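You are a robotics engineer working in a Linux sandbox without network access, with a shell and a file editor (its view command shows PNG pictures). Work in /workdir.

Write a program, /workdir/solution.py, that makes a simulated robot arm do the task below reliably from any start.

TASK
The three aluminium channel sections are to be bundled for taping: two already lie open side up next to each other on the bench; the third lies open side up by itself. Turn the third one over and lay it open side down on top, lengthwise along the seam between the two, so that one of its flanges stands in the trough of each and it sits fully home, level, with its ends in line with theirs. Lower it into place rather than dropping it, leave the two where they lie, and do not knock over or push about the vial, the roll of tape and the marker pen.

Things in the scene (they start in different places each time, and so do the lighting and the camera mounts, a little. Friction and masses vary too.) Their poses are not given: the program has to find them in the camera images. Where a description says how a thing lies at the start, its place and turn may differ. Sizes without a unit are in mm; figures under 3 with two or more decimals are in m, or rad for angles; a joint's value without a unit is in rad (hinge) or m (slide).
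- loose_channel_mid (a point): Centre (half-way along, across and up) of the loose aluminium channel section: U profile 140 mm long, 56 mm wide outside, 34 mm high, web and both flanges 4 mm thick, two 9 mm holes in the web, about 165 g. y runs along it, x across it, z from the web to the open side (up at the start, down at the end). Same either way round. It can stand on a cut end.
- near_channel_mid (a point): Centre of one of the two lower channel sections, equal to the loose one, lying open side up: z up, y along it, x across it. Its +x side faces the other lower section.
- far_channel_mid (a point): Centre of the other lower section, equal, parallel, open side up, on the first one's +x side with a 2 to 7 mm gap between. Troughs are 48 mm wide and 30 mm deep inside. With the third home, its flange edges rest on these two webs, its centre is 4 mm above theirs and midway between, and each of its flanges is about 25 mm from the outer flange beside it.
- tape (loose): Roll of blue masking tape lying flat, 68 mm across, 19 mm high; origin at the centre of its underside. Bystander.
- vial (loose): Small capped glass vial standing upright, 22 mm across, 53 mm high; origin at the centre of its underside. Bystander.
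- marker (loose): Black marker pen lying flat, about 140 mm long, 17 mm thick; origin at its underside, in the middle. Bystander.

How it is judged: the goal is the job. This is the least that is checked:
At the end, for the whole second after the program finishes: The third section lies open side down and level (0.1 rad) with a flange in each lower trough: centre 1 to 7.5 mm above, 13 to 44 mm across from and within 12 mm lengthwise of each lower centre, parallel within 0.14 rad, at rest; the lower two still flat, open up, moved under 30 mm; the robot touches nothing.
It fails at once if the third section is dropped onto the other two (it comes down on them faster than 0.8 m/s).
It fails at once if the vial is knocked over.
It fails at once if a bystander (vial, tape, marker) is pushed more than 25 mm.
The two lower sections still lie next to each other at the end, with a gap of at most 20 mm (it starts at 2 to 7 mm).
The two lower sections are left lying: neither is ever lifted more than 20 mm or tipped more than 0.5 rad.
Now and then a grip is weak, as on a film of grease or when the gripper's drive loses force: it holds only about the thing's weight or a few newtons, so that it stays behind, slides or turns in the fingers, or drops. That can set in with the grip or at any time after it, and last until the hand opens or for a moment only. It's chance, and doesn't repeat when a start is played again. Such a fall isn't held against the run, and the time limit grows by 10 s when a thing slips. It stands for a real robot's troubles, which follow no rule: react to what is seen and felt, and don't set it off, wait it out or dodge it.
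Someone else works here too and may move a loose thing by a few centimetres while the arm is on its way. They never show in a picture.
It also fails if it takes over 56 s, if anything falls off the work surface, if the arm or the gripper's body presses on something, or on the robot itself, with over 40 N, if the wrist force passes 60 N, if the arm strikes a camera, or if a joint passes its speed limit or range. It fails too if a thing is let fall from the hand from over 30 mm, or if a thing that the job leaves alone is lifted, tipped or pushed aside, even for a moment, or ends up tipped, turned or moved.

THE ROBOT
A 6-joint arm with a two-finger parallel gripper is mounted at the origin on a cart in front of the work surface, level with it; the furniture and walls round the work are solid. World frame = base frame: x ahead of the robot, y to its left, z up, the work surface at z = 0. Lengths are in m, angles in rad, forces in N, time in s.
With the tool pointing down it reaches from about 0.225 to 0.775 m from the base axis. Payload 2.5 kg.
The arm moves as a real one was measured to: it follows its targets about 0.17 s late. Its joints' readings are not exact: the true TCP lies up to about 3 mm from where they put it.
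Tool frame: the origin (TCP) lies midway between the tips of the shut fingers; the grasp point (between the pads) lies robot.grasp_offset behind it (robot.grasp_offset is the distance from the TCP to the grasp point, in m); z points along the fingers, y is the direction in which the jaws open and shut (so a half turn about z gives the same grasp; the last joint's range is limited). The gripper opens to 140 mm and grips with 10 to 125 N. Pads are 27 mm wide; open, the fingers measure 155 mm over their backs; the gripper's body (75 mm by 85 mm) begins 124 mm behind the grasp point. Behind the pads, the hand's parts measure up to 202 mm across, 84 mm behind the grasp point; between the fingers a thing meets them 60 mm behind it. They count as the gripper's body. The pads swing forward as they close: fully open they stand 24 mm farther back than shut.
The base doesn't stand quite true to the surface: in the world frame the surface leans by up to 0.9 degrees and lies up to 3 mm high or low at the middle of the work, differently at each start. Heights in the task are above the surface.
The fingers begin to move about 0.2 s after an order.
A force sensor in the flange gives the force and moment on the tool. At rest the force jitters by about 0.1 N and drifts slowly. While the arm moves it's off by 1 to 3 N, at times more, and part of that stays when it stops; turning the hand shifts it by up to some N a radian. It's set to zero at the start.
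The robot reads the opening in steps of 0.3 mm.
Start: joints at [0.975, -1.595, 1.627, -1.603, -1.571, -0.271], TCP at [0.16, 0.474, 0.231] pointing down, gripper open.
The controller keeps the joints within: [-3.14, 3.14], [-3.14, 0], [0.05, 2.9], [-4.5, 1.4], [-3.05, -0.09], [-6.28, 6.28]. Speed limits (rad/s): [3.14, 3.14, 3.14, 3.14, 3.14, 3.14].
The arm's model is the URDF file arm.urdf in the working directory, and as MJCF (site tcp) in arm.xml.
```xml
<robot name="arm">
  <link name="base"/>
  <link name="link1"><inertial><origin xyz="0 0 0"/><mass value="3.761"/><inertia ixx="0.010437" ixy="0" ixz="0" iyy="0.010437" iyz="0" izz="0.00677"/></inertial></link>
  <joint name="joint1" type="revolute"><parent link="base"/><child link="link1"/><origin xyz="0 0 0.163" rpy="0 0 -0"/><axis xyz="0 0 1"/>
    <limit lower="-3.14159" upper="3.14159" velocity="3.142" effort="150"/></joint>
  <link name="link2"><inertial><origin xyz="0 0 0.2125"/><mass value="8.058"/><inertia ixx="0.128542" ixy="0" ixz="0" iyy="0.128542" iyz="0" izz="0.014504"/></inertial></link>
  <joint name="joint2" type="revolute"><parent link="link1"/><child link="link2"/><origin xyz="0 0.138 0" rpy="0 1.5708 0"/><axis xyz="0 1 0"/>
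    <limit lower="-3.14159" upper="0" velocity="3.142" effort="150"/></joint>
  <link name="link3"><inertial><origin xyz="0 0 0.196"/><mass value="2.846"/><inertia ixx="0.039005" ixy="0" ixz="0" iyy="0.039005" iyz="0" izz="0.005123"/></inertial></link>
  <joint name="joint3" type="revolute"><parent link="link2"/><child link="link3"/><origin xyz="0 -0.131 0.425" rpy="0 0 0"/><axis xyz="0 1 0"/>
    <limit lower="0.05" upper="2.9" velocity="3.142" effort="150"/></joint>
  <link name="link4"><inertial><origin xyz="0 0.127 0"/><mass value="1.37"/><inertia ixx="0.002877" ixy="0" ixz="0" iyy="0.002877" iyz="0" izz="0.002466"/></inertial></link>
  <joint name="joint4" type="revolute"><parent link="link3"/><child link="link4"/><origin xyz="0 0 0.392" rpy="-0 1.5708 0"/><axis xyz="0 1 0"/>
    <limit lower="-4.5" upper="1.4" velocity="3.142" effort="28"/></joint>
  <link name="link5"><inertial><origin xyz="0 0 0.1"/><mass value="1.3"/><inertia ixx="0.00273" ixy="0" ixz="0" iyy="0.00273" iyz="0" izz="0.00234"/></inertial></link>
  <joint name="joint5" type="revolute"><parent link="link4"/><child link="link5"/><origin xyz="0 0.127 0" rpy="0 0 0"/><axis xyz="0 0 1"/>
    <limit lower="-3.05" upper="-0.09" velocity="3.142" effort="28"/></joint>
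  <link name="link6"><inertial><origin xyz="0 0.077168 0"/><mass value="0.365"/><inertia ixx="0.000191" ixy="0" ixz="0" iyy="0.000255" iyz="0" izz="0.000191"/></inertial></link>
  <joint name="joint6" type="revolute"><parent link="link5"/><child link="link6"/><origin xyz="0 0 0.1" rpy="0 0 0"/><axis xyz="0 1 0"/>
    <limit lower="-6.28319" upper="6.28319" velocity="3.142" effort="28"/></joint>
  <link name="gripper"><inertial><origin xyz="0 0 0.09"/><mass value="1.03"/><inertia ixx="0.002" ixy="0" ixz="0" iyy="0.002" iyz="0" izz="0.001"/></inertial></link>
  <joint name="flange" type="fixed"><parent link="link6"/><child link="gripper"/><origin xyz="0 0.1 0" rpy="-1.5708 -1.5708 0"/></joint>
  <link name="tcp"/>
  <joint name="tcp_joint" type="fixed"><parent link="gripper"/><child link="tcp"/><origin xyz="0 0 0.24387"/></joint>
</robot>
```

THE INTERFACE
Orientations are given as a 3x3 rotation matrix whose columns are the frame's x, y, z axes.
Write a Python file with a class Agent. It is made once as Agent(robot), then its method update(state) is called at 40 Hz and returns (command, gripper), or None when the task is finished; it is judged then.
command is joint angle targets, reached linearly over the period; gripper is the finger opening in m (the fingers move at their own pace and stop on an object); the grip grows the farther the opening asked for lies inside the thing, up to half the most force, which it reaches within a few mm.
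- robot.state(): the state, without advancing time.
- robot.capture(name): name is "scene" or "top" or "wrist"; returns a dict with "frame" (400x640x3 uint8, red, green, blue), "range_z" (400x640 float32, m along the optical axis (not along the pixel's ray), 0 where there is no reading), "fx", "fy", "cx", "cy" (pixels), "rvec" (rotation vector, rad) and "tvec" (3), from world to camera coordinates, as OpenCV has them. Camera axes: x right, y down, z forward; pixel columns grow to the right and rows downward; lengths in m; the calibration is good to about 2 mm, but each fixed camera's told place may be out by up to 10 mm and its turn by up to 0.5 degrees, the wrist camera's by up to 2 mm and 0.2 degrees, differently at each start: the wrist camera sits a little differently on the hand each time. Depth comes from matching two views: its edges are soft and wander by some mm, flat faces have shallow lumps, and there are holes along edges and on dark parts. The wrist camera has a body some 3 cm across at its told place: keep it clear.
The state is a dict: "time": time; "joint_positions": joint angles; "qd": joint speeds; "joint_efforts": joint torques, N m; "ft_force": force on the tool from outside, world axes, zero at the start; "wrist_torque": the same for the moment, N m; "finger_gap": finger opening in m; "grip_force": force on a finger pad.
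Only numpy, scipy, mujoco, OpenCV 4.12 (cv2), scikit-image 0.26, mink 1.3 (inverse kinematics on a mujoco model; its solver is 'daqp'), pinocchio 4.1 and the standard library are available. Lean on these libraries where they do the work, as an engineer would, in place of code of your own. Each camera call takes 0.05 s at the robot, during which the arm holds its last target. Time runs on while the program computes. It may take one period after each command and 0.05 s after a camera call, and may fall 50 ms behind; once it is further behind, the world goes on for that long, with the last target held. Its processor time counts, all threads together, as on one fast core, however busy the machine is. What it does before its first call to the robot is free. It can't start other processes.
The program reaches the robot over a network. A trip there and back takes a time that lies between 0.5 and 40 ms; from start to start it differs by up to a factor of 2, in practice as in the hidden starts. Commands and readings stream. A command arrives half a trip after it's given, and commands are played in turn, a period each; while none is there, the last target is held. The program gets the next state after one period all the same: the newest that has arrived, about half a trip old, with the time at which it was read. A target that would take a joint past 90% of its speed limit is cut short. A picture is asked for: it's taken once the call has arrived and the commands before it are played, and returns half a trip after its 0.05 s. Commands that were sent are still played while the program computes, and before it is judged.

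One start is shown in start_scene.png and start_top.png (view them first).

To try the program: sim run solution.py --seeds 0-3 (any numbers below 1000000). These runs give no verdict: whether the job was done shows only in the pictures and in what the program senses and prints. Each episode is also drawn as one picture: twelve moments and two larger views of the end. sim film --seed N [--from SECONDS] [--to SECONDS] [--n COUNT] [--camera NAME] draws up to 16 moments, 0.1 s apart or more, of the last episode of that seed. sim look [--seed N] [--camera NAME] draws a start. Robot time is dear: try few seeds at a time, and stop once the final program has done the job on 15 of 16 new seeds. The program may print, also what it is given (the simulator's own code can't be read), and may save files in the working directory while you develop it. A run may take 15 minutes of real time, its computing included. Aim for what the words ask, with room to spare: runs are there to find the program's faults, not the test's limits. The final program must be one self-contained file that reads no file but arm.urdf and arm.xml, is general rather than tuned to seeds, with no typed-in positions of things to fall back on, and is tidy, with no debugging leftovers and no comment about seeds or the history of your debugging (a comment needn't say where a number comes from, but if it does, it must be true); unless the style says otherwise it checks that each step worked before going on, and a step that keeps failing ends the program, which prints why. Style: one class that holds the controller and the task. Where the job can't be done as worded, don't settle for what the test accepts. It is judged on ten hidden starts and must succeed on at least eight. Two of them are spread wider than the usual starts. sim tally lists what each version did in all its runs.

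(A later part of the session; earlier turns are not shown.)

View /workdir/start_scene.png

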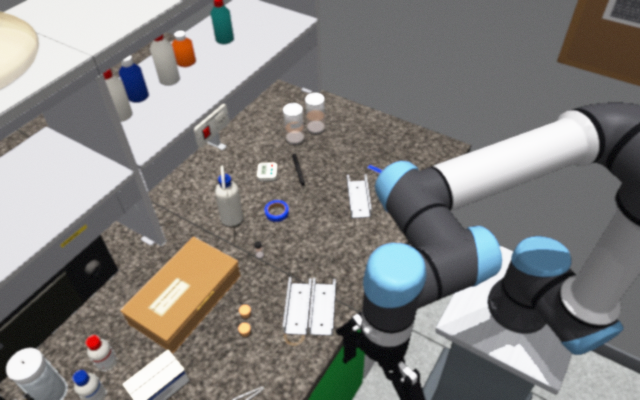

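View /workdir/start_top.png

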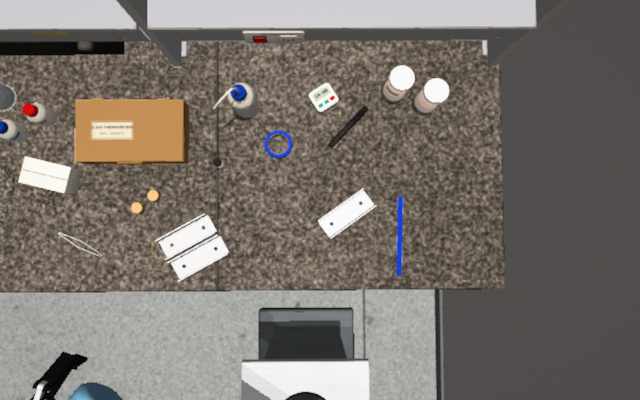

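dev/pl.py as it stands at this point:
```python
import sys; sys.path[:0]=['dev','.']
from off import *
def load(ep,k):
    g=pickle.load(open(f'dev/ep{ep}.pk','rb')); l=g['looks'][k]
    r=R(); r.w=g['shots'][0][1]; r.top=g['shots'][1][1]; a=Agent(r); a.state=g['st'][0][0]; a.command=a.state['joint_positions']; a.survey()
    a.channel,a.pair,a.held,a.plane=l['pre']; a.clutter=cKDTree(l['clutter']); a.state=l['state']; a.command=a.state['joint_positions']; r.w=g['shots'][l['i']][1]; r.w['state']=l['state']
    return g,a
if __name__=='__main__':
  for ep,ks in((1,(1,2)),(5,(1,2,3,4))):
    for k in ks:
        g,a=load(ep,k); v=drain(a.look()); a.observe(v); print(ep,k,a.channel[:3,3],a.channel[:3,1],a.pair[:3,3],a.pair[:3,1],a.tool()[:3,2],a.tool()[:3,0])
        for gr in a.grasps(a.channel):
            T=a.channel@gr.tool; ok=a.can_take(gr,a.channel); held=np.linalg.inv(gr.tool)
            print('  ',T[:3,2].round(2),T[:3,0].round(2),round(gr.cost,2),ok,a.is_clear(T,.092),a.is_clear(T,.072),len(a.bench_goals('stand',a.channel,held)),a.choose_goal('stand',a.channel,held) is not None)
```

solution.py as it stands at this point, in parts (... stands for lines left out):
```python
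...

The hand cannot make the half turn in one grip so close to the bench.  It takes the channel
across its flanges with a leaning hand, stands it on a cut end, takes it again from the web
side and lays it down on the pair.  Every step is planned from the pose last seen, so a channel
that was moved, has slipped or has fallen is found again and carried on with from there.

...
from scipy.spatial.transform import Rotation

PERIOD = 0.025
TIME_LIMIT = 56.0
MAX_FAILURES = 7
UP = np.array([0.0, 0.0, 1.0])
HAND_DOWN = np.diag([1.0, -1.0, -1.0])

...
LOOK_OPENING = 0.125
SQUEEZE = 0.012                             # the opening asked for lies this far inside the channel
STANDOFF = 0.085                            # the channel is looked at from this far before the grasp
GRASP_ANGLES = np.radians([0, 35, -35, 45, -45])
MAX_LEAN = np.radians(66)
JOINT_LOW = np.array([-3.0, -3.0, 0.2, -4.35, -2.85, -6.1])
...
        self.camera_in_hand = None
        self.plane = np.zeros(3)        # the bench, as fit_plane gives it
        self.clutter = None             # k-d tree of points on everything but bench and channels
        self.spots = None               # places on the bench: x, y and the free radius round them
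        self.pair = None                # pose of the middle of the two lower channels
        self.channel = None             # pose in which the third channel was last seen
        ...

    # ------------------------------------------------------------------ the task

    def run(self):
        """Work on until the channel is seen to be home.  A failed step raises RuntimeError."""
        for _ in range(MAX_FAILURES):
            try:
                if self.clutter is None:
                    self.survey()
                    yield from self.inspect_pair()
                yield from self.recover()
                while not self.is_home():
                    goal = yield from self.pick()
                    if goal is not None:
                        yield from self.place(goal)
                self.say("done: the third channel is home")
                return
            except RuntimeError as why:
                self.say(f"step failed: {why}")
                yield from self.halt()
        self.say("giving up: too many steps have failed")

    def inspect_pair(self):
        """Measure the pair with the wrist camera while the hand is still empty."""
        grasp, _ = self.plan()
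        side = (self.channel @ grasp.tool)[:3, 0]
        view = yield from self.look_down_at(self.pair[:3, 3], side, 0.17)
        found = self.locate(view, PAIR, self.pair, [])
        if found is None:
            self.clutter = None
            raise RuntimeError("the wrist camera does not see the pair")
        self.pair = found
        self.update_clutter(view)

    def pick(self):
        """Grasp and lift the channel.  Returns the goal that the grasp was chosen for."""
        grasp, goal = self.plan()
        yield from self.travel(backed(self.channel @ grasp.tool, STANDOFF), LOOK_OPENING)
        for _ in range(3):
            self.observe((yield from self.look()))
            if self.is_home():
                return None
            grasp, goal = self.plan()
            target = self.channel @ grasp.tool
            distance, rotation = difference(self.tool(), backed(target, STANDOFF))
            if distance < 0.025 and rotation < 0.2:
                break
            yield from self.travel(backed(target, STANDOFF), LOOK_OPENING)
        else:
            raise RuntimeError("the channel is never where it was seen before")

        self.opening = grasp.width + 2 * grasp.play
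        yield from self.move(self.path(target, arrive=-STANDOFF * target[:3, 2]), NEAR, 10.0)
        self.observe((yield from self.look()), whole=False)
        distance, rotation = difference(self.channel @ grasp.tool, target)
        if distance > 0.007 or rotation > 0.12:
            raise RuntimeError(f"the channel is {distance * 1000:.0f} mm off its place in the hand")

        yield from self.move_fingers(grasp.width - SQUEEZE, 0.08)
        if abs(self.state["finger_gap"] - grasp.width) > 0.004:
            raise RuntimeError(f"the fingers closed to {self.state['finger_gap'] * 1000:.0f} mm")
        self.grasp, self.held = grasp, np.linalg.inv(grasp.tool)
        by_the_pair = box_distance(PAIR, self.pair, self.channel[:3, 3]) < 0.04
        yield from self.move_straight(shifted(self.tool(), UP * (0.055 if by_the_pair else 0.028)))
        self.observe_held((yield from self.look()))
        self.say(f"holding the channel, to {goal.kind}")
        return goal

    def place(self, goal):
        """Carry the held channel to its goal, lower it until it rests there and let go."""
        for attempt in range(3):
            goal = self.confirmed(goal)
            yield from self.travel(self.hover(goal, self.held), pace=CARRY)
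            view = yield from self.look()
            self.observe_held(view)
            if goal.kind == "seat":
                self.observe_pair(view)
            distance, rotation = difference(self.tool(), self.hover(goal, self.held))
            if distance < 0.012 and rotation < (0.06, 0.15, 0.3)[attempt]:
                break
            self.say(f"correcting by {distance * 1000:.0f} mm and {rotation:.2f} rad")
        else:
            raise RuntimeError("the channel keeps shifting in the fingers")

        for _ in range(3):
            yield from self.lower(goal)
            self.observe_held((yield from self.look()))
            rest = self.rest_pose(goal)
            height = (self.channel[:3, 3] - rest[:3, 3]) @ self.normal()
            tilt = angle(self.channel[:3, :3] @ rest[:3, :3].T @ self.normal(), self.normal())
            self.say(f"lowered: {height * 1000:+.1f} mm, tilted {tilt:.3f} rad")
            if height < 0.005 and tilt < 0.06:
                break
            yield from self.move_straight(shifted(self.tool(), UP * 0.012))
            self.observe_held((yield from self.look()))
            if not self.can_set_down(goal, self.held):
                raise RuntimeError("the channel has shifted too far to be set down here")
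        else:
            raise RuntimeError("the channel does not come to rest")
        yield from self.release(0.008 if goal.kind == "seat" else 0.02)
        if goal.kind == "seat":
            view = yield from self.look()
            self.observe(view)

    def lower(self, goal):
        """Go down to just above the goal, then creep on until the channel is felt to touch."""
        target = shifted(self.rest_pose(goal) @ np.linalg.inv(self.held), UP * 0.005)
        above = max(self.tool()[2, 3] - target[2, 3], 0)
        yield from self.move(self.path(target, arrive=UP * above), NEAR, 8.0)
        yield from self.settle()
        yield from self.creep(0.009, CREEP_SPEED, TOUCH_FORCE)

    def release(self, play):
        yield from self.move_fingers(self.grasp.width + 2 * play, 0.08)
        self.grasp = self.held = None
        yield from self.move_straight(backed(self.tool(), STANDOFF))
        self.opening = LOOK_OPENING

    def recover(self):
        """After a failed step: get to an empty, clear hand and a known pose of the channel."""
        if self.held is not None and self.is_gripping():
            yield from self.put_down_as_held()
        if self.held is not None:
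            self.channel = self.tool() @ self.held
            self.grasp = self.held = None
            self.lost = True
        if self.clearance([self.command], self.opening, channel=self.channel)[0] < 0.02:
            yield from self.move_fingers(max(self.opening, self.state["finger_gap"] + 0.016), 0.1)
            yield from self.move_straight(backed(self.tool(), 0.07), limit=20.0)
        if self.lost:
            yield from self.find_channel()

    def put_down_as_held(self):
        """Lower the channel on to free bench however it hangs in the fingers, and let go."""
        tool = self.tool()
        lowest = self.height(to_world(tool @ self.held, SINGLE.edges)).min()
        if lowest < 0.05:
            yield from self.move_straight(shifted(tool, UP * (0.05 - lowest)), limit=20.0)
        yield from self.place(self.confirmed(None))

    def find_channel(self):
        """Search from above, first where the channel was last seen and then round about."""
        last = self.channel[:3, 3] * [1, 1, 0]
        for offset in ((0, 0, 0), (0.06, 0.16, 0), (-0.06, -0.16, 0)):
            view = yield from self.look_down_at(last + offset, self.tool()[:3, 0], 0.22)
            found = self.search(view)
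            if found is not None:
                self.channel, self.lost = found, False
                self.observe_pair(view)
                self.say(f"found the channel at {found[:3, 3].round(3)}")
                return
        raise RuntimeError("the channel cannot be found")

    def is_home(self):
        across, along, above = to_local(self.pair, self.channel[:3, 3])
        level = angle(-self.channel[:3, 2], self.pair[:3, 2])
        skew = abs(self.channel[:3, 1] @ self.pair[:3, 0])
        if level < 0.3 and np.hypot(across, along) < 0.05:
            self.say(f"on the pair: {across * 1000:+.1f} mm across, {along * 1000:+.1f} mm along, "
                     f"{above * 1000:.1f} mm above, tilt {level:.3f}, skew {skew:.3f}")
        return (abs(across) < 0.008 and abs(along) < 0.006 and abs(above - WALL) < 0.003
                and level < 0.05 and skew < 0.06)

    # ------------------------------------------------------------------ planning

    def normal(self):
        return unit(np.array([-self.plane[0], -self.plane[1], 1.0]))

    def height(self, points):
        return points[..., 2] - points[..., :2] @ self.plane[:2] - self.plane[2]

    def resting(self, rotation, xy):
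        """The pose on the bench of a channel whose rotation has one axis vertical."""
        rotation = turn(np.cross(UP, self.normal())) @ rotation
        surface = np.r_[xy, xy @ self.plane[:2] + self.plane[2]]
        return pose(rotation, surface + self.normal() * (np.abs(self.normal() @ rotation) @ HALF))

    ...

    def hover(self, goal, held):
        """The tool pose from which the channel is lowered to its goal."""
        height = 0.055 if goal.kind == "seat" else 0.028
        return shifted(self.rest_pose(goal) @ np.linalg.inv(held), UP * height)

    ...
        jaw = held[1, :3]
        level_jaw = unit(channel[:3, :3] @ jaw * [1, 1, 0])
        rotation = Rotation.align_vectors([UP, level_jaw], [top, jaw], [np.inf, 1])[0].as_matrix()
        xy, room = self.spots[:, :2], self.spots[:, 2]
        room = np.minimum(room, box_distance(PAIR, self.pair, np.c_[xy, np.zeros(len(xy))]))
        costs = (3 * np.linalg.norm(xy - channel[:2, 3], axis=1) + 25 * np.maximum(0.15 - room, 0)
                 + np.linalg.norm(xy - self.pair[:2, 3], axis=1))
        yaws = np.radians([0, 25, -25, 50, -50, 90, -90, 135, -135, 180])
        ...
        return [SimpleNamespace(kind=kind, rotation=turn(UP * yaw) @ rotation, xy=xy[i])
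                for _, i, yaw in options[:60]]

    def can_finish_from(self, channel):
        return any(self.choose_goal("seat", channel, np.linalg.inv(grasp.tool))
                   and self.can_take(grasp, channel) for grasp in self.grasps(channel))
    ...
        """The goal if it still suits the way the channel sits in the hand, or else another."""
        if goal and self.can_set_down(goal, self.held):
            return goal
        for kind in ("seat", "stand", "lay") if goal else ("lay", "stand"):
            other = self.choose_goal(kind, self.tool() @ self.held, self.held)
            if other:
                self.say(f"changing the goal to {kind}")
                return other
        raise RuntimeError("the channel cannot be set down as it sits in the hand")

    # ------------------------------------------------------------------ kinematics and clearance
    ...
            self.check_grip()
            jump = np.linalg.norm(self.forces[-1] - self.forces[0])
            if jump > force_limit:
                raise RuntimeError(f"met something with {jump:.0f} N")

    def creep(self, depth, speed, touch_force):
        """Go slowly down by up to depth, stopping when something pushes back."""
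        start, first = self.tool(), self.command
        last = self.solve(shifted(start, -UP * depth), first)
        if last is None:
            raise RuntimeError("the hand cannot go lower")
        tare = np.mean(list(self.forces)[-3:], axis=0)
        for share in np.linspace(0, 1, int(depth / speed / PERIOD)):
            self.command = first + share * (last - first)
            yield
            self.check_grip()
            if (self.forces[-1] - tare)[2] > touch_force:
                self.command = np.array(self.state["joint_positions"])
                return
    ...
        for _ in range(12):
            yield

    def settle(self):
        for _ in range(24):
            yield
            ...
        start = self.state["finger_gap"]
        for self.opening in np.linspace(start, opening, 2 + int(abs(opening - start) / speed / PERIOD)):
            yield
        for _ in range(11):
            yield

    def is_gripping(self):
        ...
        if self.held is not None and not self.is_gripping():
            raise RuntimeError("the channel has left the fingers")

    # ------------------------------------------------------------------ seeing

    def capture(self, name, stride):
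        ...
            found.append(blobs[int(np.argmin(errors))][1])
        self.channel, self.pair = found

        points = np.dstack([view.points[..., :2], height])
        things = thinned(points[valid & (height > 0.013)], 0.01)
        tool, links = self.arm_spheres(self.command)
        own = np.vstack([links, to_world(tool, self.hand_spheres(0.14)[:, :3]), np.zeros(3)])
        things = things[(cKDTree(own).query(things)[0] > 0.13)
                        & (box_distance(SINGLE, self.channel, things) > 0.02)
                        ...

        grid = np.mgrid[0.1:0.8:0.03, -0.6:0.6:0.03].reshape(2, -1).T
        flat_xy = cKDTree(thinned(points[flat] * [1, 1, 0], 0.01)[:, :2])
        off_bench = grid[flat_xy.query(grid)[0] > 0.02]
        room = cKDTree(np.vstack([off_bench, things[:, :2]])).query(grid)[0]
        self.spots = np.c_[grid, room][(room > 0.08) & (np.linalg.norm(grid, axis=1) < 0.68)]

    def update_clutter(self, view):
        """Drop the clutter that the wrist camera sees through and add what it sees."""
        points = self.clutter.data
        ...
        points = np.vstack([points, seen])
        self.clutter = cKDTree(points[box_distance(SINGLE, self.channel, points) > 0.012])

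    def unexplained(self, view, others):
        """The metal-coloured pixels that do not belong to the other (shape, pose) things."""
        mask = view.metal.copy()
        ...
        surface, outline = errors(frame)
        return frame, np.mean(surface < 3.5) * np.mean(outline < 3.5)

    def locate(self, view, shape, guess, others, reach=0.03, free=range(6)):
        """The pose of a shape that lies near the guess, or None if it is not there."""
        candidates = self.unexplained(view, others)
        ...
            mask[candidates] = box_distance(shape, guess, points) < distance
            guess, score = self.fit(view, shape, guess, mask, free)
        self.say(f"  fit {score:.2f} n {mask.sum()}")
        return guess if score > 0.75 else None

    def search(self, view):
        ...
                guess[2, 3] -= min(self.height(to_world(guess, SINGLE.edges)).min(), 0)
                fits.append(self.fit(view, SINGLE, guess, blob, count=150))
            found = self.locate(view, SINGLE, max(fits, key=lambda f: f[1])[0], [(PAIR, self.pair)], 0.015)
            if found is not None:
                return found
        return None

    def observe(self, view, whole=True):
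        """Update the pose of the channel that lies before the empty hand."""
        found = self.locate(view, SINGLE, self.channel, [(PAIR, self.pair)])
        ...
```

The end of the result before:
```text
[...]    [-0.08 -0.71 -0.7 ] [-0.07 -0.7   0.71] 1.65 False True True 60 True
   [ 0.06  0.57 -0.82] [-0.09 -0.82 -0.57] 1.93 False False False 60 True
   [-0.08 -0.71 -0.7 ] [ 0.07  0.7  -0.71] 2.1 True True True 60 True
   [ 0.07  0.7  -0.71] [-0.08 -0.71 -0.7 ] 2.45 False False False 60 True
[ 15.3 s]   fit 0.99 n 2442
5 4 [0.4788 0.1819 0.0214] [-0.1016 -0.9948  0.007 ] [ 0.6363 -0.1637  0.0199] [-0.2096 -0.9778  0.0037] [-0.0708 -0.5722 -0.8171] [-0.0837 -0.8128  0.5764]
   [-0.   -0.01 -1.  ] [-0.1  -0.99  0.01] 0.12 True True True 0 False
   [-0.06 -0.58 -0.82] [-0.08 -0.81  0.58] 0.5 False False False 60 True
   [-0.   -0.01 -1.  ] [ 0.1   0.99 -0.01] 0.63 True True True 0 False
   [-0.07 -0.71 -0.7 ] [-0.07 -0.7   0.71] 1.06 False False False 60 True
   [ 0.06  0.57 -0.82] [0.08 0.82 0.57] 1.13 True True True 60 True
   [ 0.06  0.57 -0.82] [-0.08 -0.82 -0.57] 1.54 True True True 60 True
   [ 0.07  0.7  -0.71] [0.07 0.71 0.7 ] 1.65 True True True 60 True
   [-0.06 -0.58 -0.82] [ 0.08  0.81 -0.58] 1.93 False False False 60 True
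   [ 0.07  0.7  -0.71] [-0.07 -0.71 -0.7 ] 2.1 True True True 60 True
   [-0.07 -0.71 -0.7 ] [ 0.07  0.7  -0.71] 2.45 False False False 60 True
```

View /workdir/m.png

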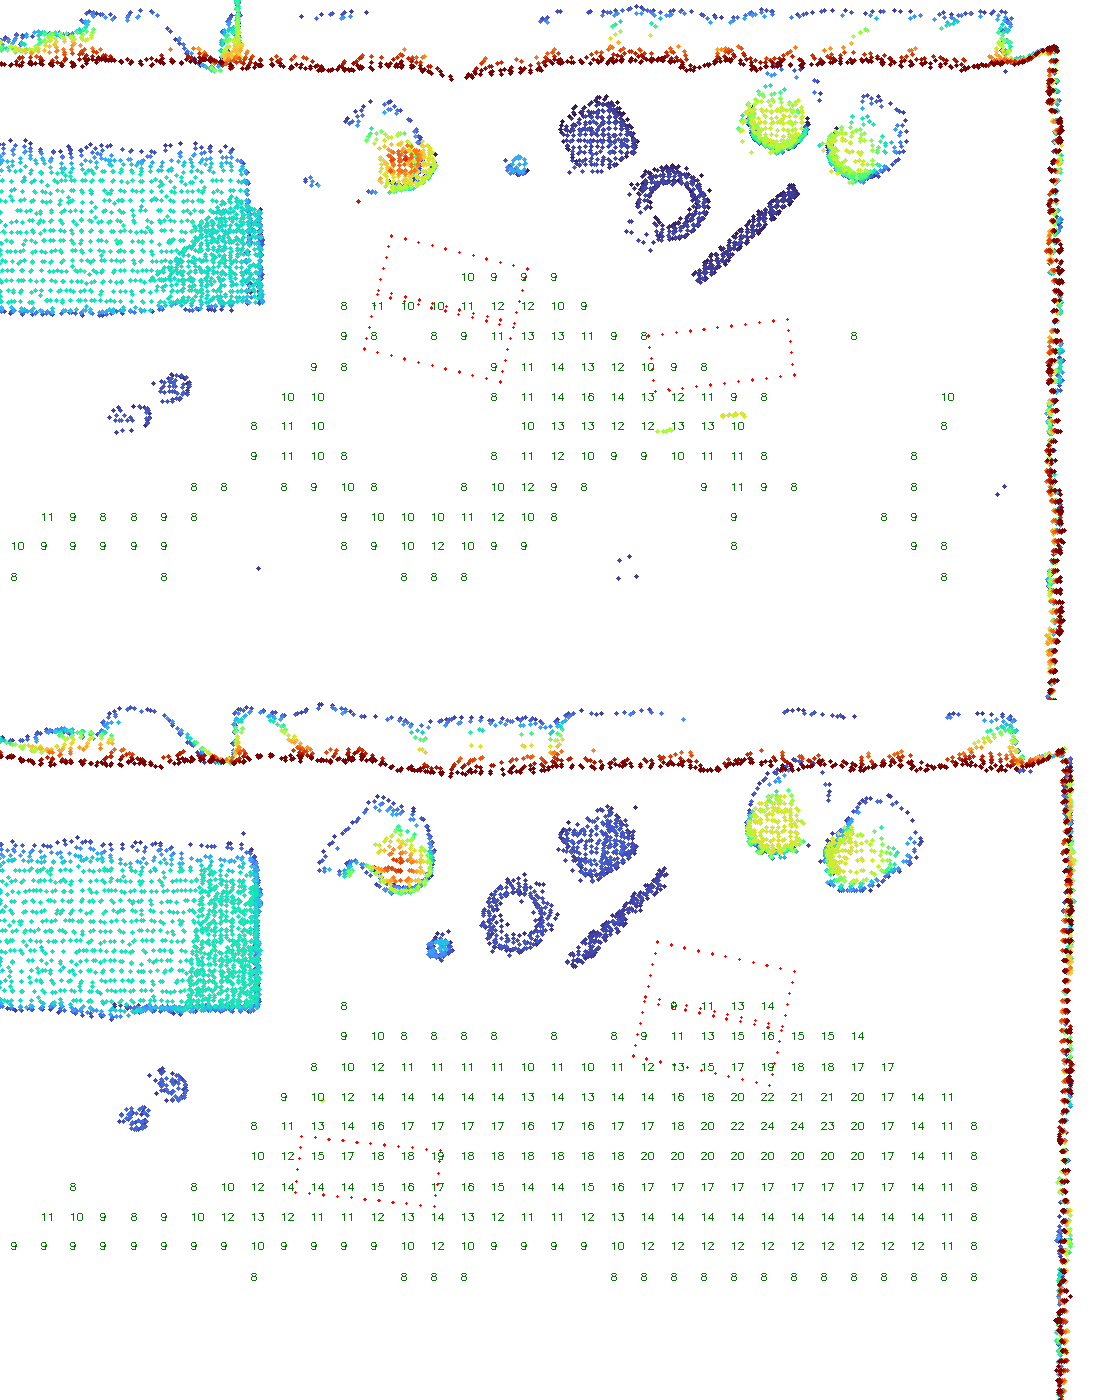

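```bash
cd /workdir; cat > dev/c.py <<'E'
import sys; sys.path[:0]=['dev','.']
from pl import *
for ep,t in((3,3.5),(2,3.7)):
    g,a=load(ep,1)
    for s,c in g['st']:
        if abs(s['time']-t)<.06: print(ep,s['time'],a.forward(s['joint_positions'])[:3,3]-a.channel[:3,3],np.linalg.norm(a.forward(s['joint_positions'])[:3,3]-a.channel[:3,3]))
for ep in(0,2,3,4,5):
    g=pickle.load(open(f'dev/ep{ep}.pk','rb'))
    for k,l in enumerate(g['looks']):
        if l['pre'][2] is not None and abs(l['fits'][0][1][2,1])>.9 and l['fits'][0][1][2,3]<.085:
            _,a=load(ep,k); v=drain(a.look()); T=l['fits'][0][1]; d=np.linalg.norm(v.points[...,:2]-T[:2,3],axis=2)
            out=[]
            for lo,hi in((.04,.08),(.08,.15),(.15,.3)):
                m=(d>lo)&(d<hi)&(abs(v.height)<.006)&(v.depth>0); out.append((m.sum(),round(np.median(v.height[m])*1000,1)))
            print(ep,k,a.plane,round((a.height(T[:3,3])-.07)*1000,1),out)
E
python dev/c.py
```

```text
3 3.4583 [-0.0077 -0.1714  0.092 ] 0.19473917407466823
3 3.4833 [-0.0069 -0.1582  0.0893] 0.1817817909061128
3 3.5083 [-0.0062 -0.1454  0.0867] 0.16940266898223327
3 3.5333 [-0.0056 -0.1332  0.0842] 0.1576740492082741
3 3.5583 [-0.005  -0.1216  0.0818] 0.1466712028927096
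2 3.6583 [0.0275 0.2755 0.1081] 0.2971703979818413
2 3.6833 [0.0266 0.2594 0.1051] 0.2811185304501163
2 3.7083 [0.0257 0.2434 0.1022] 0.2651980096292754
2 3.7333 [0.0247 0.2276 0.0993] 0.2495123588805497
2 3.7583 [0.0237 0.212  0.0964] 0.23413013559727108
0 5 [-0.0135  0.0103  0.0113] 1.8 [(np.int64(3447), np.float64(-0.0)), (np.int64(16529), np.float64(-0.1)), (np.int64(9119), np.float64(-0.0))]
2 6 [ 0.0237  0.003  -0.0143] 2.8 [(np.int64(3499), np.float64(0.0)), (np.int64(16512), np.float64(-0.0)), (np.int64(10077), np.float64(0.0))]
3 5 [-0.007   0.0101  0.0046] 1.2 [(np.int64(3451), np.float64(-0.0)), (np.int64(16488), np.float64(-0.0)), (np.int64(8963), np.float64(0.0))]
3 8 [ 0.0089  0.0123 -0.0068] 0.0 [(np.int64(1185), np.float64(0.1)), (np.int64(3993), np.float64(0.1)), (np.int64(12206), np.float64(-0.0))]
4 5 [ 0.0014  0.0065 -0.0051] 1.7 [(np.int64(3514), np.float64(0.0)), (np.int64(16182), np.float64(0.0)), (np.int64(12042), np.float64(-0.0))]
5 14 [ 0.0006 -0.0033  0.0025] 3.0 [(np.int64(3466), np.float64(-0.0)), (np.int64(16448), np.float64(0.0)), (np.int64(10099), np.float64(-0.0))]
```

```bash
cd /workdir; python - <<'E'
s=open('solution.py').read()
def between(a,b,new):
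    global s
    i=s.index(a); j=s.index(b,i); s=s[:i]+new+s[j:]
def rep(a,b):
    global s
    assert s.count(a)==1,(a,s.count(a)); s=s.replace(a,b)
between("    def run(self):","    # ------------------------------------------------------------------ planning",'''    def run(self):
        """Work on until the channel is seen to be home.  A failed step raises RuntimeError."""
        for _ in range(MAX_ROUNDS):
            try:
                if self.clutter is None:
                    self.survey()
                    yield from self.inspect_pair()
                yield from self.recover()
                if not self.is_home():
                    goal = yield from self.pick()
                    yield from self.place(goal)
                if self.is_home():
                    self.say("done: the third channel is home")
                    return
            except RuntimeError as why:
                self.say(f"step failed: {why}")
                yield from self.wait(0.3)
        self.say("giving up: the channel is not home after too many tries")

    def inspect_pair(self):
        """Measure the pair with the wrist camera while the hand is still empty."""
        along = self.channel[:3, 1]
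        away = along * np.sign(along @ (self.channel[:3, 3] - self.pair[:3, 3]))
        view = yield from self.look_down_at(self.pair[:3, 3], away, 0.17)
        found = self.locate(view, PAIR, self.pair, [])
        if found is None:
            self.clutter = None
            raise RuntimeError("the wrist camera does not see the pair")
        self.pair = found
        self.update_clutter(view, 0.07)

    def approach(self):
        """Bring the open hand before the channel.  Returns a grasp and a goal that it suits."""
        grasp, goal = self.plan()
        for _ in range(3):
            yield from self.travel(backed(self.channel @ grasp.tool, STANDOFF), LOOK_OPENING)
            self.observe((yield from self.look()))
            grasp, goal = self.plan()
            distance, rotation = difference(self.tool(), backed(self.channel @ grasp.tool, STANDOFF))
            if distance < 0.025 and rotation < 0.2:
                return grasp, goal
        raise RuntimeError("the channel is never where it was seen before")

    def pick(self):
        """Grasp and lift the channel.  Returns the goal to take it to."""
        grasp, goal = yield from self.approach()
        target = self.channel @ grasp.tool
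        self.opening = grasp.width + 2 * grasp.play
        yield from self.move(self.path(target, arrive=-STANDOFF * target[:3, 2]), NEAR, 10.0)
        found = self.locate((yield from self.look()), SINGLE, self.channel, [(PAIR, self.pair)])
        if found is None:
            raise RuntimeError("the channel is not between the fingers")
        self.channel = before = found
        distance, rotation = difference(found @ grasp.tool, target)
        if distance > 0.007 or rotation > 0.12:
            raise RuntimeError(f"the channel is {distance * 1000:.0f} mm off its place between the fingers")

        yield from self.move_fingers(grasp.width - SQUEEZE, 0.08)
        gap, force = self.state["finger_gap"], self.state["grip_force"]
        if abs(gap - grasp.width) > 0.005 or force < FIRM_GRIP:
            raise RuntimeError(f"the fingers closed to {gap * 1000:.0f} mm with {force:.0f} N")
        self.grasp, self.held = grasp, np.linalg.inv(grasp.tool)
        by_the_pair = self.is_by_the_pair()
        yield from self.move_straight(shifted(self.tool(), UP * (SEAT_HOVER if by_the_pair else BENCH_HOVER)))

        slide, swing = self.observe_held((yield from self.look()))
        if slide > 0.01 or swing > 0.12 or self.state["grip_force"] < FIRM_GRIP:
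            distance, rotation = difference(self.channel, before)
            if distance < 0.004 and rotation < 0.06:
                yield from self.release(grasp.play)
                raise RuntimeError("the channel stayed behind")
            if not by_the_pair:
                yield from self.set_down(self.goal_under(before))
                raise RuntimeError("the grip was weak, so the channel was put back")
        self.say(f"holding the channel, to {goal.kind} it")
        return goal

    def place(self, goal):
        """Carry the held channel to its goal and set it down.  With no goal, any free place will do."""
        for _ in range(3):
            goal = self.confirmed(goal)
            yield from self.travel(self.hover(goal, self.held), pace=CARRY)
            view = yield from self.look()
            _, swing = self.observe_held(view)
            if swing > (0.5 if goal.kind == "seat" else 0.3):
                self.say(f"the channel has turned by {swing:.2f} rad in the fingers")
                goal = None
                continue
            if goal.kind == "seat" and not self.observe_pair(view):
                raise RuntimeError("the pair cannot be made out under the channel")
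            aside = abs(to_local(self.rest_pose(goal), self.channel[:3, 3])[0])
            if aside < 0.008 and self.can_set_down(goal, self.held):
                break
        else:
            raise RuntimeError("the channel keeps shifting in the fingers")
        yield from self.set_down(goal)
        if goal.kind == "seat":
            self.observe((yield from self.look()))

    def set_down(self, goal):
        """Lower the channel until it is felt or seen to rest at its goal, and let go."""
        for _ in range(3):
            if not self.can_set_down(goal, self.held):
                raise RuntimeError("the channel has shifted too far to be set down here")
            target = shifted(self.rest_pose(goal) @ np.linalg.inv(self.held), UP * 0.005)
            above = max(self.tool()[2, 3] - target[2, 3], 0)
            yield from self.move(self.path(target, arrive=UP * above), NEAR, 8.0)
            yield from self.settle()
            touched = yield from self.creep(0.009)
            self.observe_held((yield from self.look()))
            rest, normal = self.rest_pose(goal), self.normal()
            height = (self.channel[:3, 3] - rest[:3, 3]) @ normal
            tilt = angle(self.channel[:3, :3] @ rest[:3, :3].T @ normal, normal)
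            self.say(f"lowered to {height * 1000:+.1f} mm, tilt {tilt:.3f} rad, "
                     f"{'felt' if touched else 'did not feel'} it touch")
            if height < (0.007 if touched else 0.004) and tilt < 0.06:
                yield from self.release(0.008 if goal.kind == "seat" else 0.018)
                return
        raise RuntimeError("the channel does not come to rest")

    def release(self, play):
        yield from self.move_fingers(self.grasp.width + 2 * play, 0.08)
        self.grasp = self.held = None
        yield from self.move_straight(backed(self.tool(), STANDOFF))
        self.opening = LOOK_OPENING

    def recover(self):
        """After a failed step: get to an empty, clear hand and a known pose of the channel."""
        if self.held is not None:
            self.check_grip()
            lowest = self.height(to_world(self.tool() @ self.held, SINGLE.edges)).min()
            rise = (SEAT_HOVER if self.is_by_the_pair() else BENCH_HOVER) - lowest
            if rise > 0.005:
                yield from self.move_straight(shifted(self.tool(), UP * rise), 20.0)
            self.observe_held((yield from self.look()))
            yield from self.place(None)
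        if self.clearance([self.command], self.opening, self.channel)[0] < 0.02 and (
                box_distance(SINGLE, self.channel, self.tool()[:3, 3]) < 0.03):
            width = 2 * np.abs(self.tool()[:3, 1] @ self.channel[:3, :3]) @ HALF
            yield from self.move_fingers(max(self.opening, min(width, 0.07) + 0.016), 0.15)
            yield from self.move_straight(backed(self.tool(), 0.07), 20.0)
        if self.lost:
            yield from self.find_channel()

    def find_channel(self):
        """Search from above, first where the channel was last seen and then round about."""
        last = self.channel[:3, 3]
        for offset in ((0, 0, 0), (0, 0.15, 0), (0, -0.15, 0)):
            view = yield from self.look_down_at(last + offset, self.tool()[:3, 0], 0.2)
            self.observe_pair(view)
            found = self.search(view)
            if found is not None:
                self.channel, self.lost = found, False
                self.update_clutter(view)
                self.say(f"found the channel at {found[:3, 3].round(3)}")
                return
        raise RuntimeError("the channel cannot be found")

    def is_by_the_pair(self):
        return box_distance(PAIR, self.pair, to_world(self.channel, SINGLE.edges)).min() < 0.015

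    def is_home(self):
        across, along, above = to_local(self.pair, self.channel[:3, 3])
        level = angle(-self.channel[:3, 2], self.pair[:3, 2])
        skew = abs(self.channel[:3, 1] @ self.pair[:3, 0])
        if level < 0.3 and np.hypot(across, along) < 0.05:
            self.say(f"on the pair: {across * 1000:+.1f} mm across, {along * 1000:+.1f} mm along, "
                     f"{above * 1000:.1f} mm above, tilt {level:.3f} rad, skew {skew:.3f} rad")
        return (abs(across) < 0.008 and abs(along) < 0.006 and abs(above - WALL) < 0.003
                and level < 0.05 and skew < 0.06)

''')
rep("TIME_LIMIT = 56.0\nMAX_FAILURES = 7\n","MAX_ROUNDS = 9                              # pick-and-place rounds, of which two are needed\n")
rep("GRASP_ANGLES =","FIRM_GRIP = 30.0\nBENCH_HOVER, SEAT_HOVER = 0.028, 0.055      # heights from which the channel is lowered\nGRASP_ANGLES =")
rep('height = 0.055 if goal.kind == "seat" else 0.028','height = SEAT_HOVER if goal.kind == "seat" else BENCH_HOVER')
rep('''        xy, room = self.spots[:, :2], self.spots[:, 2]
        room = np.minimum(room, box_distance(PAIR, self.pair, np.c_[xy, np.zeros(len(xy))]))
''','''        xy, spots = self.spots[:, :2], self.spots * [1, 1, 0]
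        room = np.min([self.spots[:, 2], box_distance(PAIR, self.pair, spots),
                       self.clutter.query(spots + UP * 0.03, distance_upper_bound=0.15)[0]], axis=0)
''')
rep('''    def can_finish_from(''','''    def goal_under(self, channel):
        """The goal that puts the channel back as it rested on the bench."""
        vertical = channel[:3, np.argmax(np.abs(channel[2, :3]))]
        rotation = turn(np.cross(vertical * np.sign(vertical[2]), UP)) @ channel[:3, :3]
        return SimpleNamespace(kind="put back", rotation=rotation, xy=channel[:2, 3])

    def can_finish_from(''')
between('''        for kind in ("seat", "stand", "lay") if goal''','''        raise RuntimeError("the channel cannot be set down as''','''        channel = self.tool() @ self.held
        nearest = ("stand", "lay") if abs(channel[2, 1]) > 0.8 else ("lay", "stand")
        for kind in (goal.kind,) + nearest if goal else nearest:
            other = self.choose_goal(kind, channel, self.held)
            if other:
                self.say(f"changing the goal: {kind} it")
                return other
''')
rep('''                raise RuntimeError(f"met something with {jump:.0f} N")
''','''                yield from self.draw_back()
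                raise RuntimeError(f"met something with {jump:.0f} N")
''')
rep('''    def creep(self, depth, speed, touch_force):
        """Go slowly down by up to depth, stopping when something pushes back."""''','''    def creep(self, depth):
        """Go slowly down by up to depth.  Returns whether something pushed back."""''')
rep("int(depth / speed / PERIOD)):\n            self.command = first","int(depth / CREEP_SPEED / PERIOD)):\n            self.command = first")
between("            if (self.forces[-1] - tare)[2] > touch_force:","    def settle",'''            if (self.forces[-1] - tare)[2] > TOUCH_FORCE:
                yield from self.draw_back()
                return True
        return False

    def draw_back(self):
        """Take the target, which runs ahead of the arm, back to where the arm is."""
        here = np.array(self.state["joint_positions"])
        steps = 2 + int(np.abs(here - self.command).max() / (FREE[0] * PERIOD))
        for self.command in np.linspace(self.command, here, steps)[1:]:
            yield

    def wait(self, seconds):
        for _ in range(round(seconds / PERIOD)):
            yield

''')
between("        for _ in range(11):\n","    # ------------------------------------------------------------------ seeing",'''        yield from self.wait(0.3)

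    def check_grip(self):
        if self.held is not None and self.state["finger_gap"] < self.grasp.width - 0.6 * SQUEEZE:
            self.channel = self.forward(self.state["joint_positions"]) @ self.held
            self.grasp = self.held = None
            self.lost = True
            raise RuntimeError("the channel has left the fingers")

''')
rep('''        points = np.dstack([view.points[..., :2], height])
        things = thinned(points[valid & (height > 0.013)], 0.01)
''','''        points = np.dstack([view.points[..., :2], height])
        smoothed = cv2.medianBlur(np.where(valid, height, 0).astype(np.float32), 5)
        things = thinned(points[valid & (np.minimum(height, smoothed) > 0.014)], 0.01)
''')
rep('''        off_bench = grid[flat_xy.query(grid)[0] > 0.02]
        room = cKDTree(np.vstack([off_bench, things[:, :2]])).query(grid)[0]
''','''        room = cKDTree(grid[flat_xy.query(grid)[0] > 0.02]).query(grid)[0] - 0.015
''')
between("    def update_clutter","    def unexplained",'''    def update_clutter(self, view, berth=0.02):
        """Drop the clutter that the wrist camera sees through, and add what it sees.

        Nothing within berth of the third channel is taken for clutter.
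        """
        points = self.clutter.data
        pixels, depths = self.project(view, points)
        nearest = cv2.erode(view.depth, np.ones((3, 3), np.uint8))
        points = points[(ndimage.map_coordinates(nearest, pixels, order=0) < depths + 0.006) | (depths < 0.1)]
        off_hand = cv2.dilate(view.hand.astype(np.uint8), np.ones((7, 7), np.uint8)) == 0
        seen = thinned(view.points[view.raised & view.smooth & off_hand & (view.height > 0.008)
                                   & (view.height < 0.2) & (view.depth < 0.55)], 0.006)
        own = np.all(np.abs(to_local(view.tool, seen) + (0, 0, 0.12)) < (0.06, 0.12, 0.125), axis=1)
        seen = seen[~own & (box_distance(SINGLE, self.channel, seen) > berth)
                    & (box_distance(PAIR, self.pair, seen) > 0.015) & (seen[:, 0] > 0.25)]
        points = np.vstack([points, seen])
        self.clutter = cKDTree(points[box_distance(SINGLE, self.channel, points) > 0.012])

''')
rep('''            if found is not None:
                return found
        return None
''','''            if found is not None and self.share_in_sight(view, found) > 0.7:
                return found
        return None

    def share_in_sight(self, view, channel):
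        pixels = self.project(view, to_world(channel, SINGLE.edges))[0]
        return ndimage.map_coordinates((~view.hand).astype(np.uint8), pixels, order=0).mean()
''')
s=s[:s.index("    def observe(self")]+'''    def observe(self, view):
        """Update the pose of the channel that lies before the empty hand."""
        if self.is_by_the_pair():
            self.observe_pair(view)
        found = self.locate(view, SINGLE, self.channel, [(PAIR, self.pair)])
        if found is None:
            found = self.search(view)
        if found is None:
            self.lost = True
            raise RuntimeError("the channel is not where it was")
        self.channel = found
        self.update_clutter(view)

    def observe_pair(self, view):
        """Update the pair's place on the bench, if enough of it is in sight.  Returns whether it is."""
        pixels = self.project(view, self.pair[None, :3, 3])[0][:, 0]
        if np.any(pixels < 10) or np.any(pixels > np.subtract(view.depth.shape, 10)):
            return False
        for x, y in ((0, 0), (0.025, 0), (-0.025, 0), (0, 0.03), (0, -0.03)):
            found = self.locate(view, PAIR, self.pair @ pose(position=(x, y, 0)),
                                [(SINGLE, self.channel)], 0.015, free=(0, 1, 2, 5), least=0.6)
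            if found is not None:
                self.say(f"  pair moved {to_local(self.pair, found[:3, 3]).round(4)} {difference(self.pair, found)[1]:.3f}")
                self.pair = found
                return True
        return False

    def observe_held(self, view):
        """Update how the channel sits in the fingers.  Returns how far it has slid and turned."""
        self.check_grip()
        pads = pose(position=(0, 0, -0.014))
        for swing in (0, 0.35, -0.35, 0.7, -0.7, 1.1, -1.1, 1.5, -1.5):
            guess = view.tool @ pads @ pose(turn((0, swing, 0))) @ np.linalg.inv(pads) @ self.held
            found = self.locate(view, SINGLE, guess, [(PAIR, self.pair)])
            if found is not None:
                break
        else:
            found = self.search(view)
        if found is None:
            raise RuntimeError("the channel cannot be made out between the fingers")
        before = self.held
        self.channel, self.held = found, np.linalg.inv(view.tool) @ found
        self.say(f"  held moved {to_local(before, self.held[:3, 3]).round(4)} {Rotation.from_matrix(before[:3,:3].T@self.held[:3,:3]).as_rotvec().round(3)} {self.state['grip_force']:.0f} N")
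        return difference(before, self.held)
'''
rep("reach=0.03, free=range(6)):","reach=0.03, free=range(6), least=0.75):")
rep("score > 0.75 else","score > least else")
rep("places on the bench: x, y and the free radius round them","places on the bench: x, y and the distance to its edge")
open('solution.py','w').write(s)
E
cat > dev/mock.py <<'E'
import sys; sys.path[:0]=['dev','.']
from pl import *
from collections import Counter
class M(Agent):
    def say(s,t): s.msgs.append(f"{s.state['time']:.1f} {t}")
    def survey(s): pass
    def look(s):
        yield from s.wait(.5); return SimpleNamespace(tool=s.tool())
    def locate(s,v,sh,g,*a,**k): return g
    def search(s,v): return s.channel
    def update_clutter(s,*a): pass
    def observe_pair(s,v): return True
    def observe_held(s,v): s.channel=s.tool()@s.held; return 0,0
    def creep(s,d):
        s.command=s.solve(shifted(s.tool(),-UP*.005),s.command); yield from s.wait(.8); return True
    def settle(s): yield from s.wait(.3)
g,base=load(0,3); rng=np.random.default_rng(int(sys.argv[1])); mode=sys.argv[2]; res=[]
P=base.clutter.data; low=cKDTree(P[P[:,2]<.25]*[1,1,0])
for n in range(int(sys.argv[3])):
    a=M(None); a.msgs=[]; a.camera_in_hand=base.camera_in_hand; a.spots=base.spots; a.clutter=base.clutter
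    while True:
        w=.8 if mode=='up' else 3.14
        a.pair=a.resting(turn(UP*rng.uniform(-.8,.8)),rng.uniform((.41,-.3),(.67,.3)))
        Rr=np.eye(3) if mode=='up' else [np.eye(3),turn((0,np.pi,0)),turn((0,np.pi/2,0)),turn((np.pi/2,0,0))][n%4]
        a.channel=a.resting(turn(UP*rng.uniform(-w,w))@Rr,rng.uniform((.38,-.32),(.65,.32)))
        E1,E2=to_world(a.channel,SINGLE.edges),to_world(a.pair,PAIR.edges)
        if box_distance(PAIR,a.pair,E1).min()>.06 and low.query(np.vstack([E1,E2])*[1,1,0])[0].min()>.03: break
    c0=a.channel.copy(); q=g['st'][0][0]['joint_positions']; t=0; gap=.14; t0=time.process_time(); vmax=0; path=[]
    while t<70:
        c=a.update(dict(time=t,joint_positions=q,ft_force=np.zeros(3),finger_gap=gap,grip_force=60))
        if c is None: break
        vmax=max(vmax,abs(c[0]-q).max()*40); q=c[0]; t+=.025; gap=c[1]
        if abs(gap-.044)<1e-6 or abs(gap-.022)<1e-6: gap+=.01
    ok='done' in a.msgs[-1]; cpu=time.process_time()-t0; res.append((ok,t,cpu,vmax))
    if not ok or any('fail' in m for m in a.msgs) or t>30 or cpu>2.5: print(n,ok,round(t,1),round(cpu,1),c0[:3,3],c0[:3,1],c0[:3,2],a.pair[:2,3],a.pair[:2,1],[m for m in a.msgs if 'on the pair' not in m][:5])
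r=np.array(res); print(r.mean(0),r.max(0))
E
export OMP_NUM_THREADS=1; python dev/mock.py 0 up 60 > a.txt & python dev/mock.py 1 up 60 > b.txt & python dev/mock.py 2 any 50 >c.txt; wait; cat a.txt b.txt; echo; cat c.txt
```

```text
1 False 70.0 5.2 [ 0.4423 -0.2867  0.017 ] [-0.4566  0.8897  0.    ] [0. 0. 1.] [ 0.4491 -0.0298] [0.2592 0.9658] ['6.2 holding the channel, to lay it', '9.8 lowered to -0.0 mm, tilt 0.000 rad, felt it touch', '16.1 holding the channel, to lay it', '19.6 lowered to -0.0 mm, tilt 0.000 rad, felt it touch', '26.0 holding the channel, to lay it']
4 False 70.0 6.3 [ 0.609  -0.2269  0.017 ] [-0.1497  0.9887  0.    ] [0. 0. 1.] [0.506  0.0316] [-0.6702  0.7421] ['5.9 holding the channel, to lay it', '9.5 lowered to -0.0 mm, tilt 0.000 rad, felt it touch', '15.8 holding the channel, to lay it', '19.3 lowered to -0.0 mm, tilt 0.000 rad, felt it touch', '25.7 holding the channel, to lay it']
26 False 70.0 5.7 [ 0.575  -0.2256  0.017 ] [-0.1504  0.9886  0.    ] [0. 0. 1.] [0.4922 0.0048] [-0.5559  0.8312] ['5.9 holding the channel, to lay it', '9.4 lowered to -0.0 mm, tilt 0.000 rad, felt it touch', '15.8 holding the channel, to lay it', '19.3 lowered to -0.0 mm, tilt 0.000 rad, felt it touch', '25.7 holding the channel, to lay it']
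51 False 70.0 5.9 [ 0.6109 -0.2516  0.017 ] [-0.5005  0.8657  0.    ] [0. 0. 1.] [0.5055 0.2465] [-0.2914  0.9566] ['6.1 holding the channel, to lay it', '9.6 lowered to -0.0 mm, tilt 0.000 rad, felt it touch', '16.0 holding the channel, to lay it', '19.5 lowered to -0.0 mm, tilt 0.000 rad, felt it touch', '25.9 holding the channel, to lay it']
[ 0.9333 27.6275  0.6891  1.9939] [ 1.     70.025   6.2599  2.0281]
11 False 70.0 5.3 [ 0.5438 -0.2982  0.017 ] [-0.2387  0.9711  0.    ] [0. 0. 1.] [0.4354 0.1446] [0.3322 0.9432] ['6.1 holding the channel, to lay it', '9.6 lowered to -0.0 mm, tilt 0.000 rad, felt it touch', '16.0 holding the channel, to lay it', '19.5 lowered to -0.0 mm, tilt 0.000 rad, felt it touch', '25.8 holding the channel, to lay it']
16 False 70.0 16.3 [ 0.6456 -0.3182  0.017 ] [0.5476 0.8367 0.    ] [0. 0. 1.] [ 0.4236 -0.1732] [0.6408 0.7677] ['6.1 holding the channel, to lay it', '9.7 lowered to -0.0 mm, tilt 0.000 rad, felt it touch', '16.0 holding the channel, to lay it', '19.5 lowered to -0.0 mm, tilt 0.000 rad, felt it touch', '25.9 holding the channel, to lay it']
18 False 70.0 4.7 [ 0.5146 -0.2963  0.017 ] [-0.1957  0.9807  0.    ] [0. 0. 1.] [ 0.5362 -0.0742] [0.4977 0.8673] ['6.0 holding the channel, to lay it', '9.6 lowered to -0.0 mm, tilt 0.000 rad, felt it touch', '16.0 holding the channel, to lay it', '19.5 lowered to -0.0 mm, tilt 0.000 rad, felt it touch', '25.8 holding the channel, to lay it']
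20 False 70.0 4.7 [ 0.4476 -0.2557  0.017 ] [-0.1812  0.9834  0.    ] [0. 0. 1.] [ 0.5341 -0.0685] [0.4655 0.8851] ['6.0 holding the channel, to lay it', '9.6 lowered to -0.0 mm, tilt 0.000 rad, felt it touch', '16.0 holding the channel, to lay it', '19.5 lowered to -0.0 mm, tilt 0.000 rad, felt it touch', '25.8 holding the channel, to lay it']
21 False 70.0 4.9 [ 0.6144 -0.2883  0.017 ] [-0.3544  0.9351  0.    ] [0. 0. 1.] [0.4646 0.295 ] [0.6078 0.7941] ['6.1 holding the channel, to lay it', '9.7 lowered to -0.0 mm, tilt 0.000 rad, felt it touch', '16.0 holding the channel, to lay it', '19.5 lowered to -0.0 mm, tilt 0.000 rad, felt it touch', '25.9 holding the channel, to lay it']
26 False 70.0 5.4 [ 0.6158 -0.2333  0.017 ] [-0.6345  0.7729  0.    ] [0. 0. 1.] [0.556  0.1667] [0.4511 0.8925] ['6.1 holding the channel, to lay it', '9.7 lowered to -0.0 mm, tilt 0.000 rad, felt it touch', '16.0 holding the channel, to lay it', '19.5 lowered to -0.0 mm, tilt 0.000 rad, felt it touch', '25.9 holding the channel, to lay it']
52 True 37.1 1.4 [ 0.4353 -0.2323  0.017 ] [-0.6418  0.7669  0.    ] [0. 0. 1.] [0.4265 0.0023] [-0.2577  0.9662] ['6.2 holding the channel, to lay it', '9.8 lowered to -0.0 mm, tilt 0.000 rad, felt it touch', '16.4 holding the channel, to stand it', '21.4 lowered to -0.0 mm, tilt 0.000 rad, felt it touch', '29.9 holding the channel, to seat it']
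59 False 70.0 5.0 [ 0.5909 -0.3087  0.017 ] [-0.3891  0.9212  0.    ] [0. 0. 1.] [ 0.5301 -0.0888] [0.283  0.9591] ['6.2 holding the channel, to lay it', '9.7 lowered to -0.0 mm, tilt 0.000 rad, felt it touch', '16.1 holding the channel, to lay it', '19.6 lowered to -0.0 mm, tilt 0.000 rad, felt it touch', '26.0 holding the channel, to lay it']
[ 0.8833 30.4983  1.0276  1.9897] [ 1.     70.025  16.2538  2.0217]

15 False 2.7 0.4 [ 0.4516 -0.3125  0.07  ] [-0.  0.  1.] [ 0.9944 -0.106   0.    ] [0.4998 0.1028] [-0.6867  0.7269] ['0.0 step failed: there is no free way to the next pose', '0.3 step failed: there is no free way to the next pose', '0.6 step failed: there is no free way to the next pose', '0.9 step failed: there is no free way to the next pose', '1.2 step failed: there is no free way to the next pose']
23 True 23.9 3.3 [ 0.532  -0.1941  0.07  ] [-0. -0.  1.] [0.0201 0.9998 0.    ] [0.437  0.0221] [-0.2977  0.9547] ['5.6 holding the channel, to stand it', '9.9 lowered to -0.0 mm, tilt 0.000 rad, felt it touch', '17.1 holding the channel, to seat it', '21.9 lowered to -0.0 mm, tilt 0.000 rad, felt it touch', '23.9 done: the third channel is home']
27 False 13.9 0.5 [ 0.5704 -0.2912  0.07  ] [0. 0. 1.] [-0.8298 -0.558   0.    ] [0.4316 0.0449] [-0.2594  0.9658] ['0.0 step failed: there is no free grasp on the channel', '2.9 found the channel at [ 0.57  -0.291  0.07 ]', '2.9 step failed: there is no free grasp on the channel', '4.4 found the channel at [ 0.57  -0.291  0.07 ]', '4.4 step failed: there is no free grasp on the channel']
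40 True 39.0 1.1 [ 0.4385 -0.2844  0.017 ] [-0.7235  0.6903  0.    ] [0. 0. 1.] [0.5121 0.0283] [-0.0866  0.9962] ['6.3 holding the channel, to lay it', '9.9 lowered to -0.0 mm, tilt 0.000 rad, felt it touch', '18.1 holding the channel, to stand it', '23.9 lowered to -0.0 mm, tilt 0.000 rad, felt it touch', '32.0 holding the channel, to seat it']
[ 0.96   19.9315  0.274   1.8281] [ 1.     38.975   3.3019  2.0166]
```

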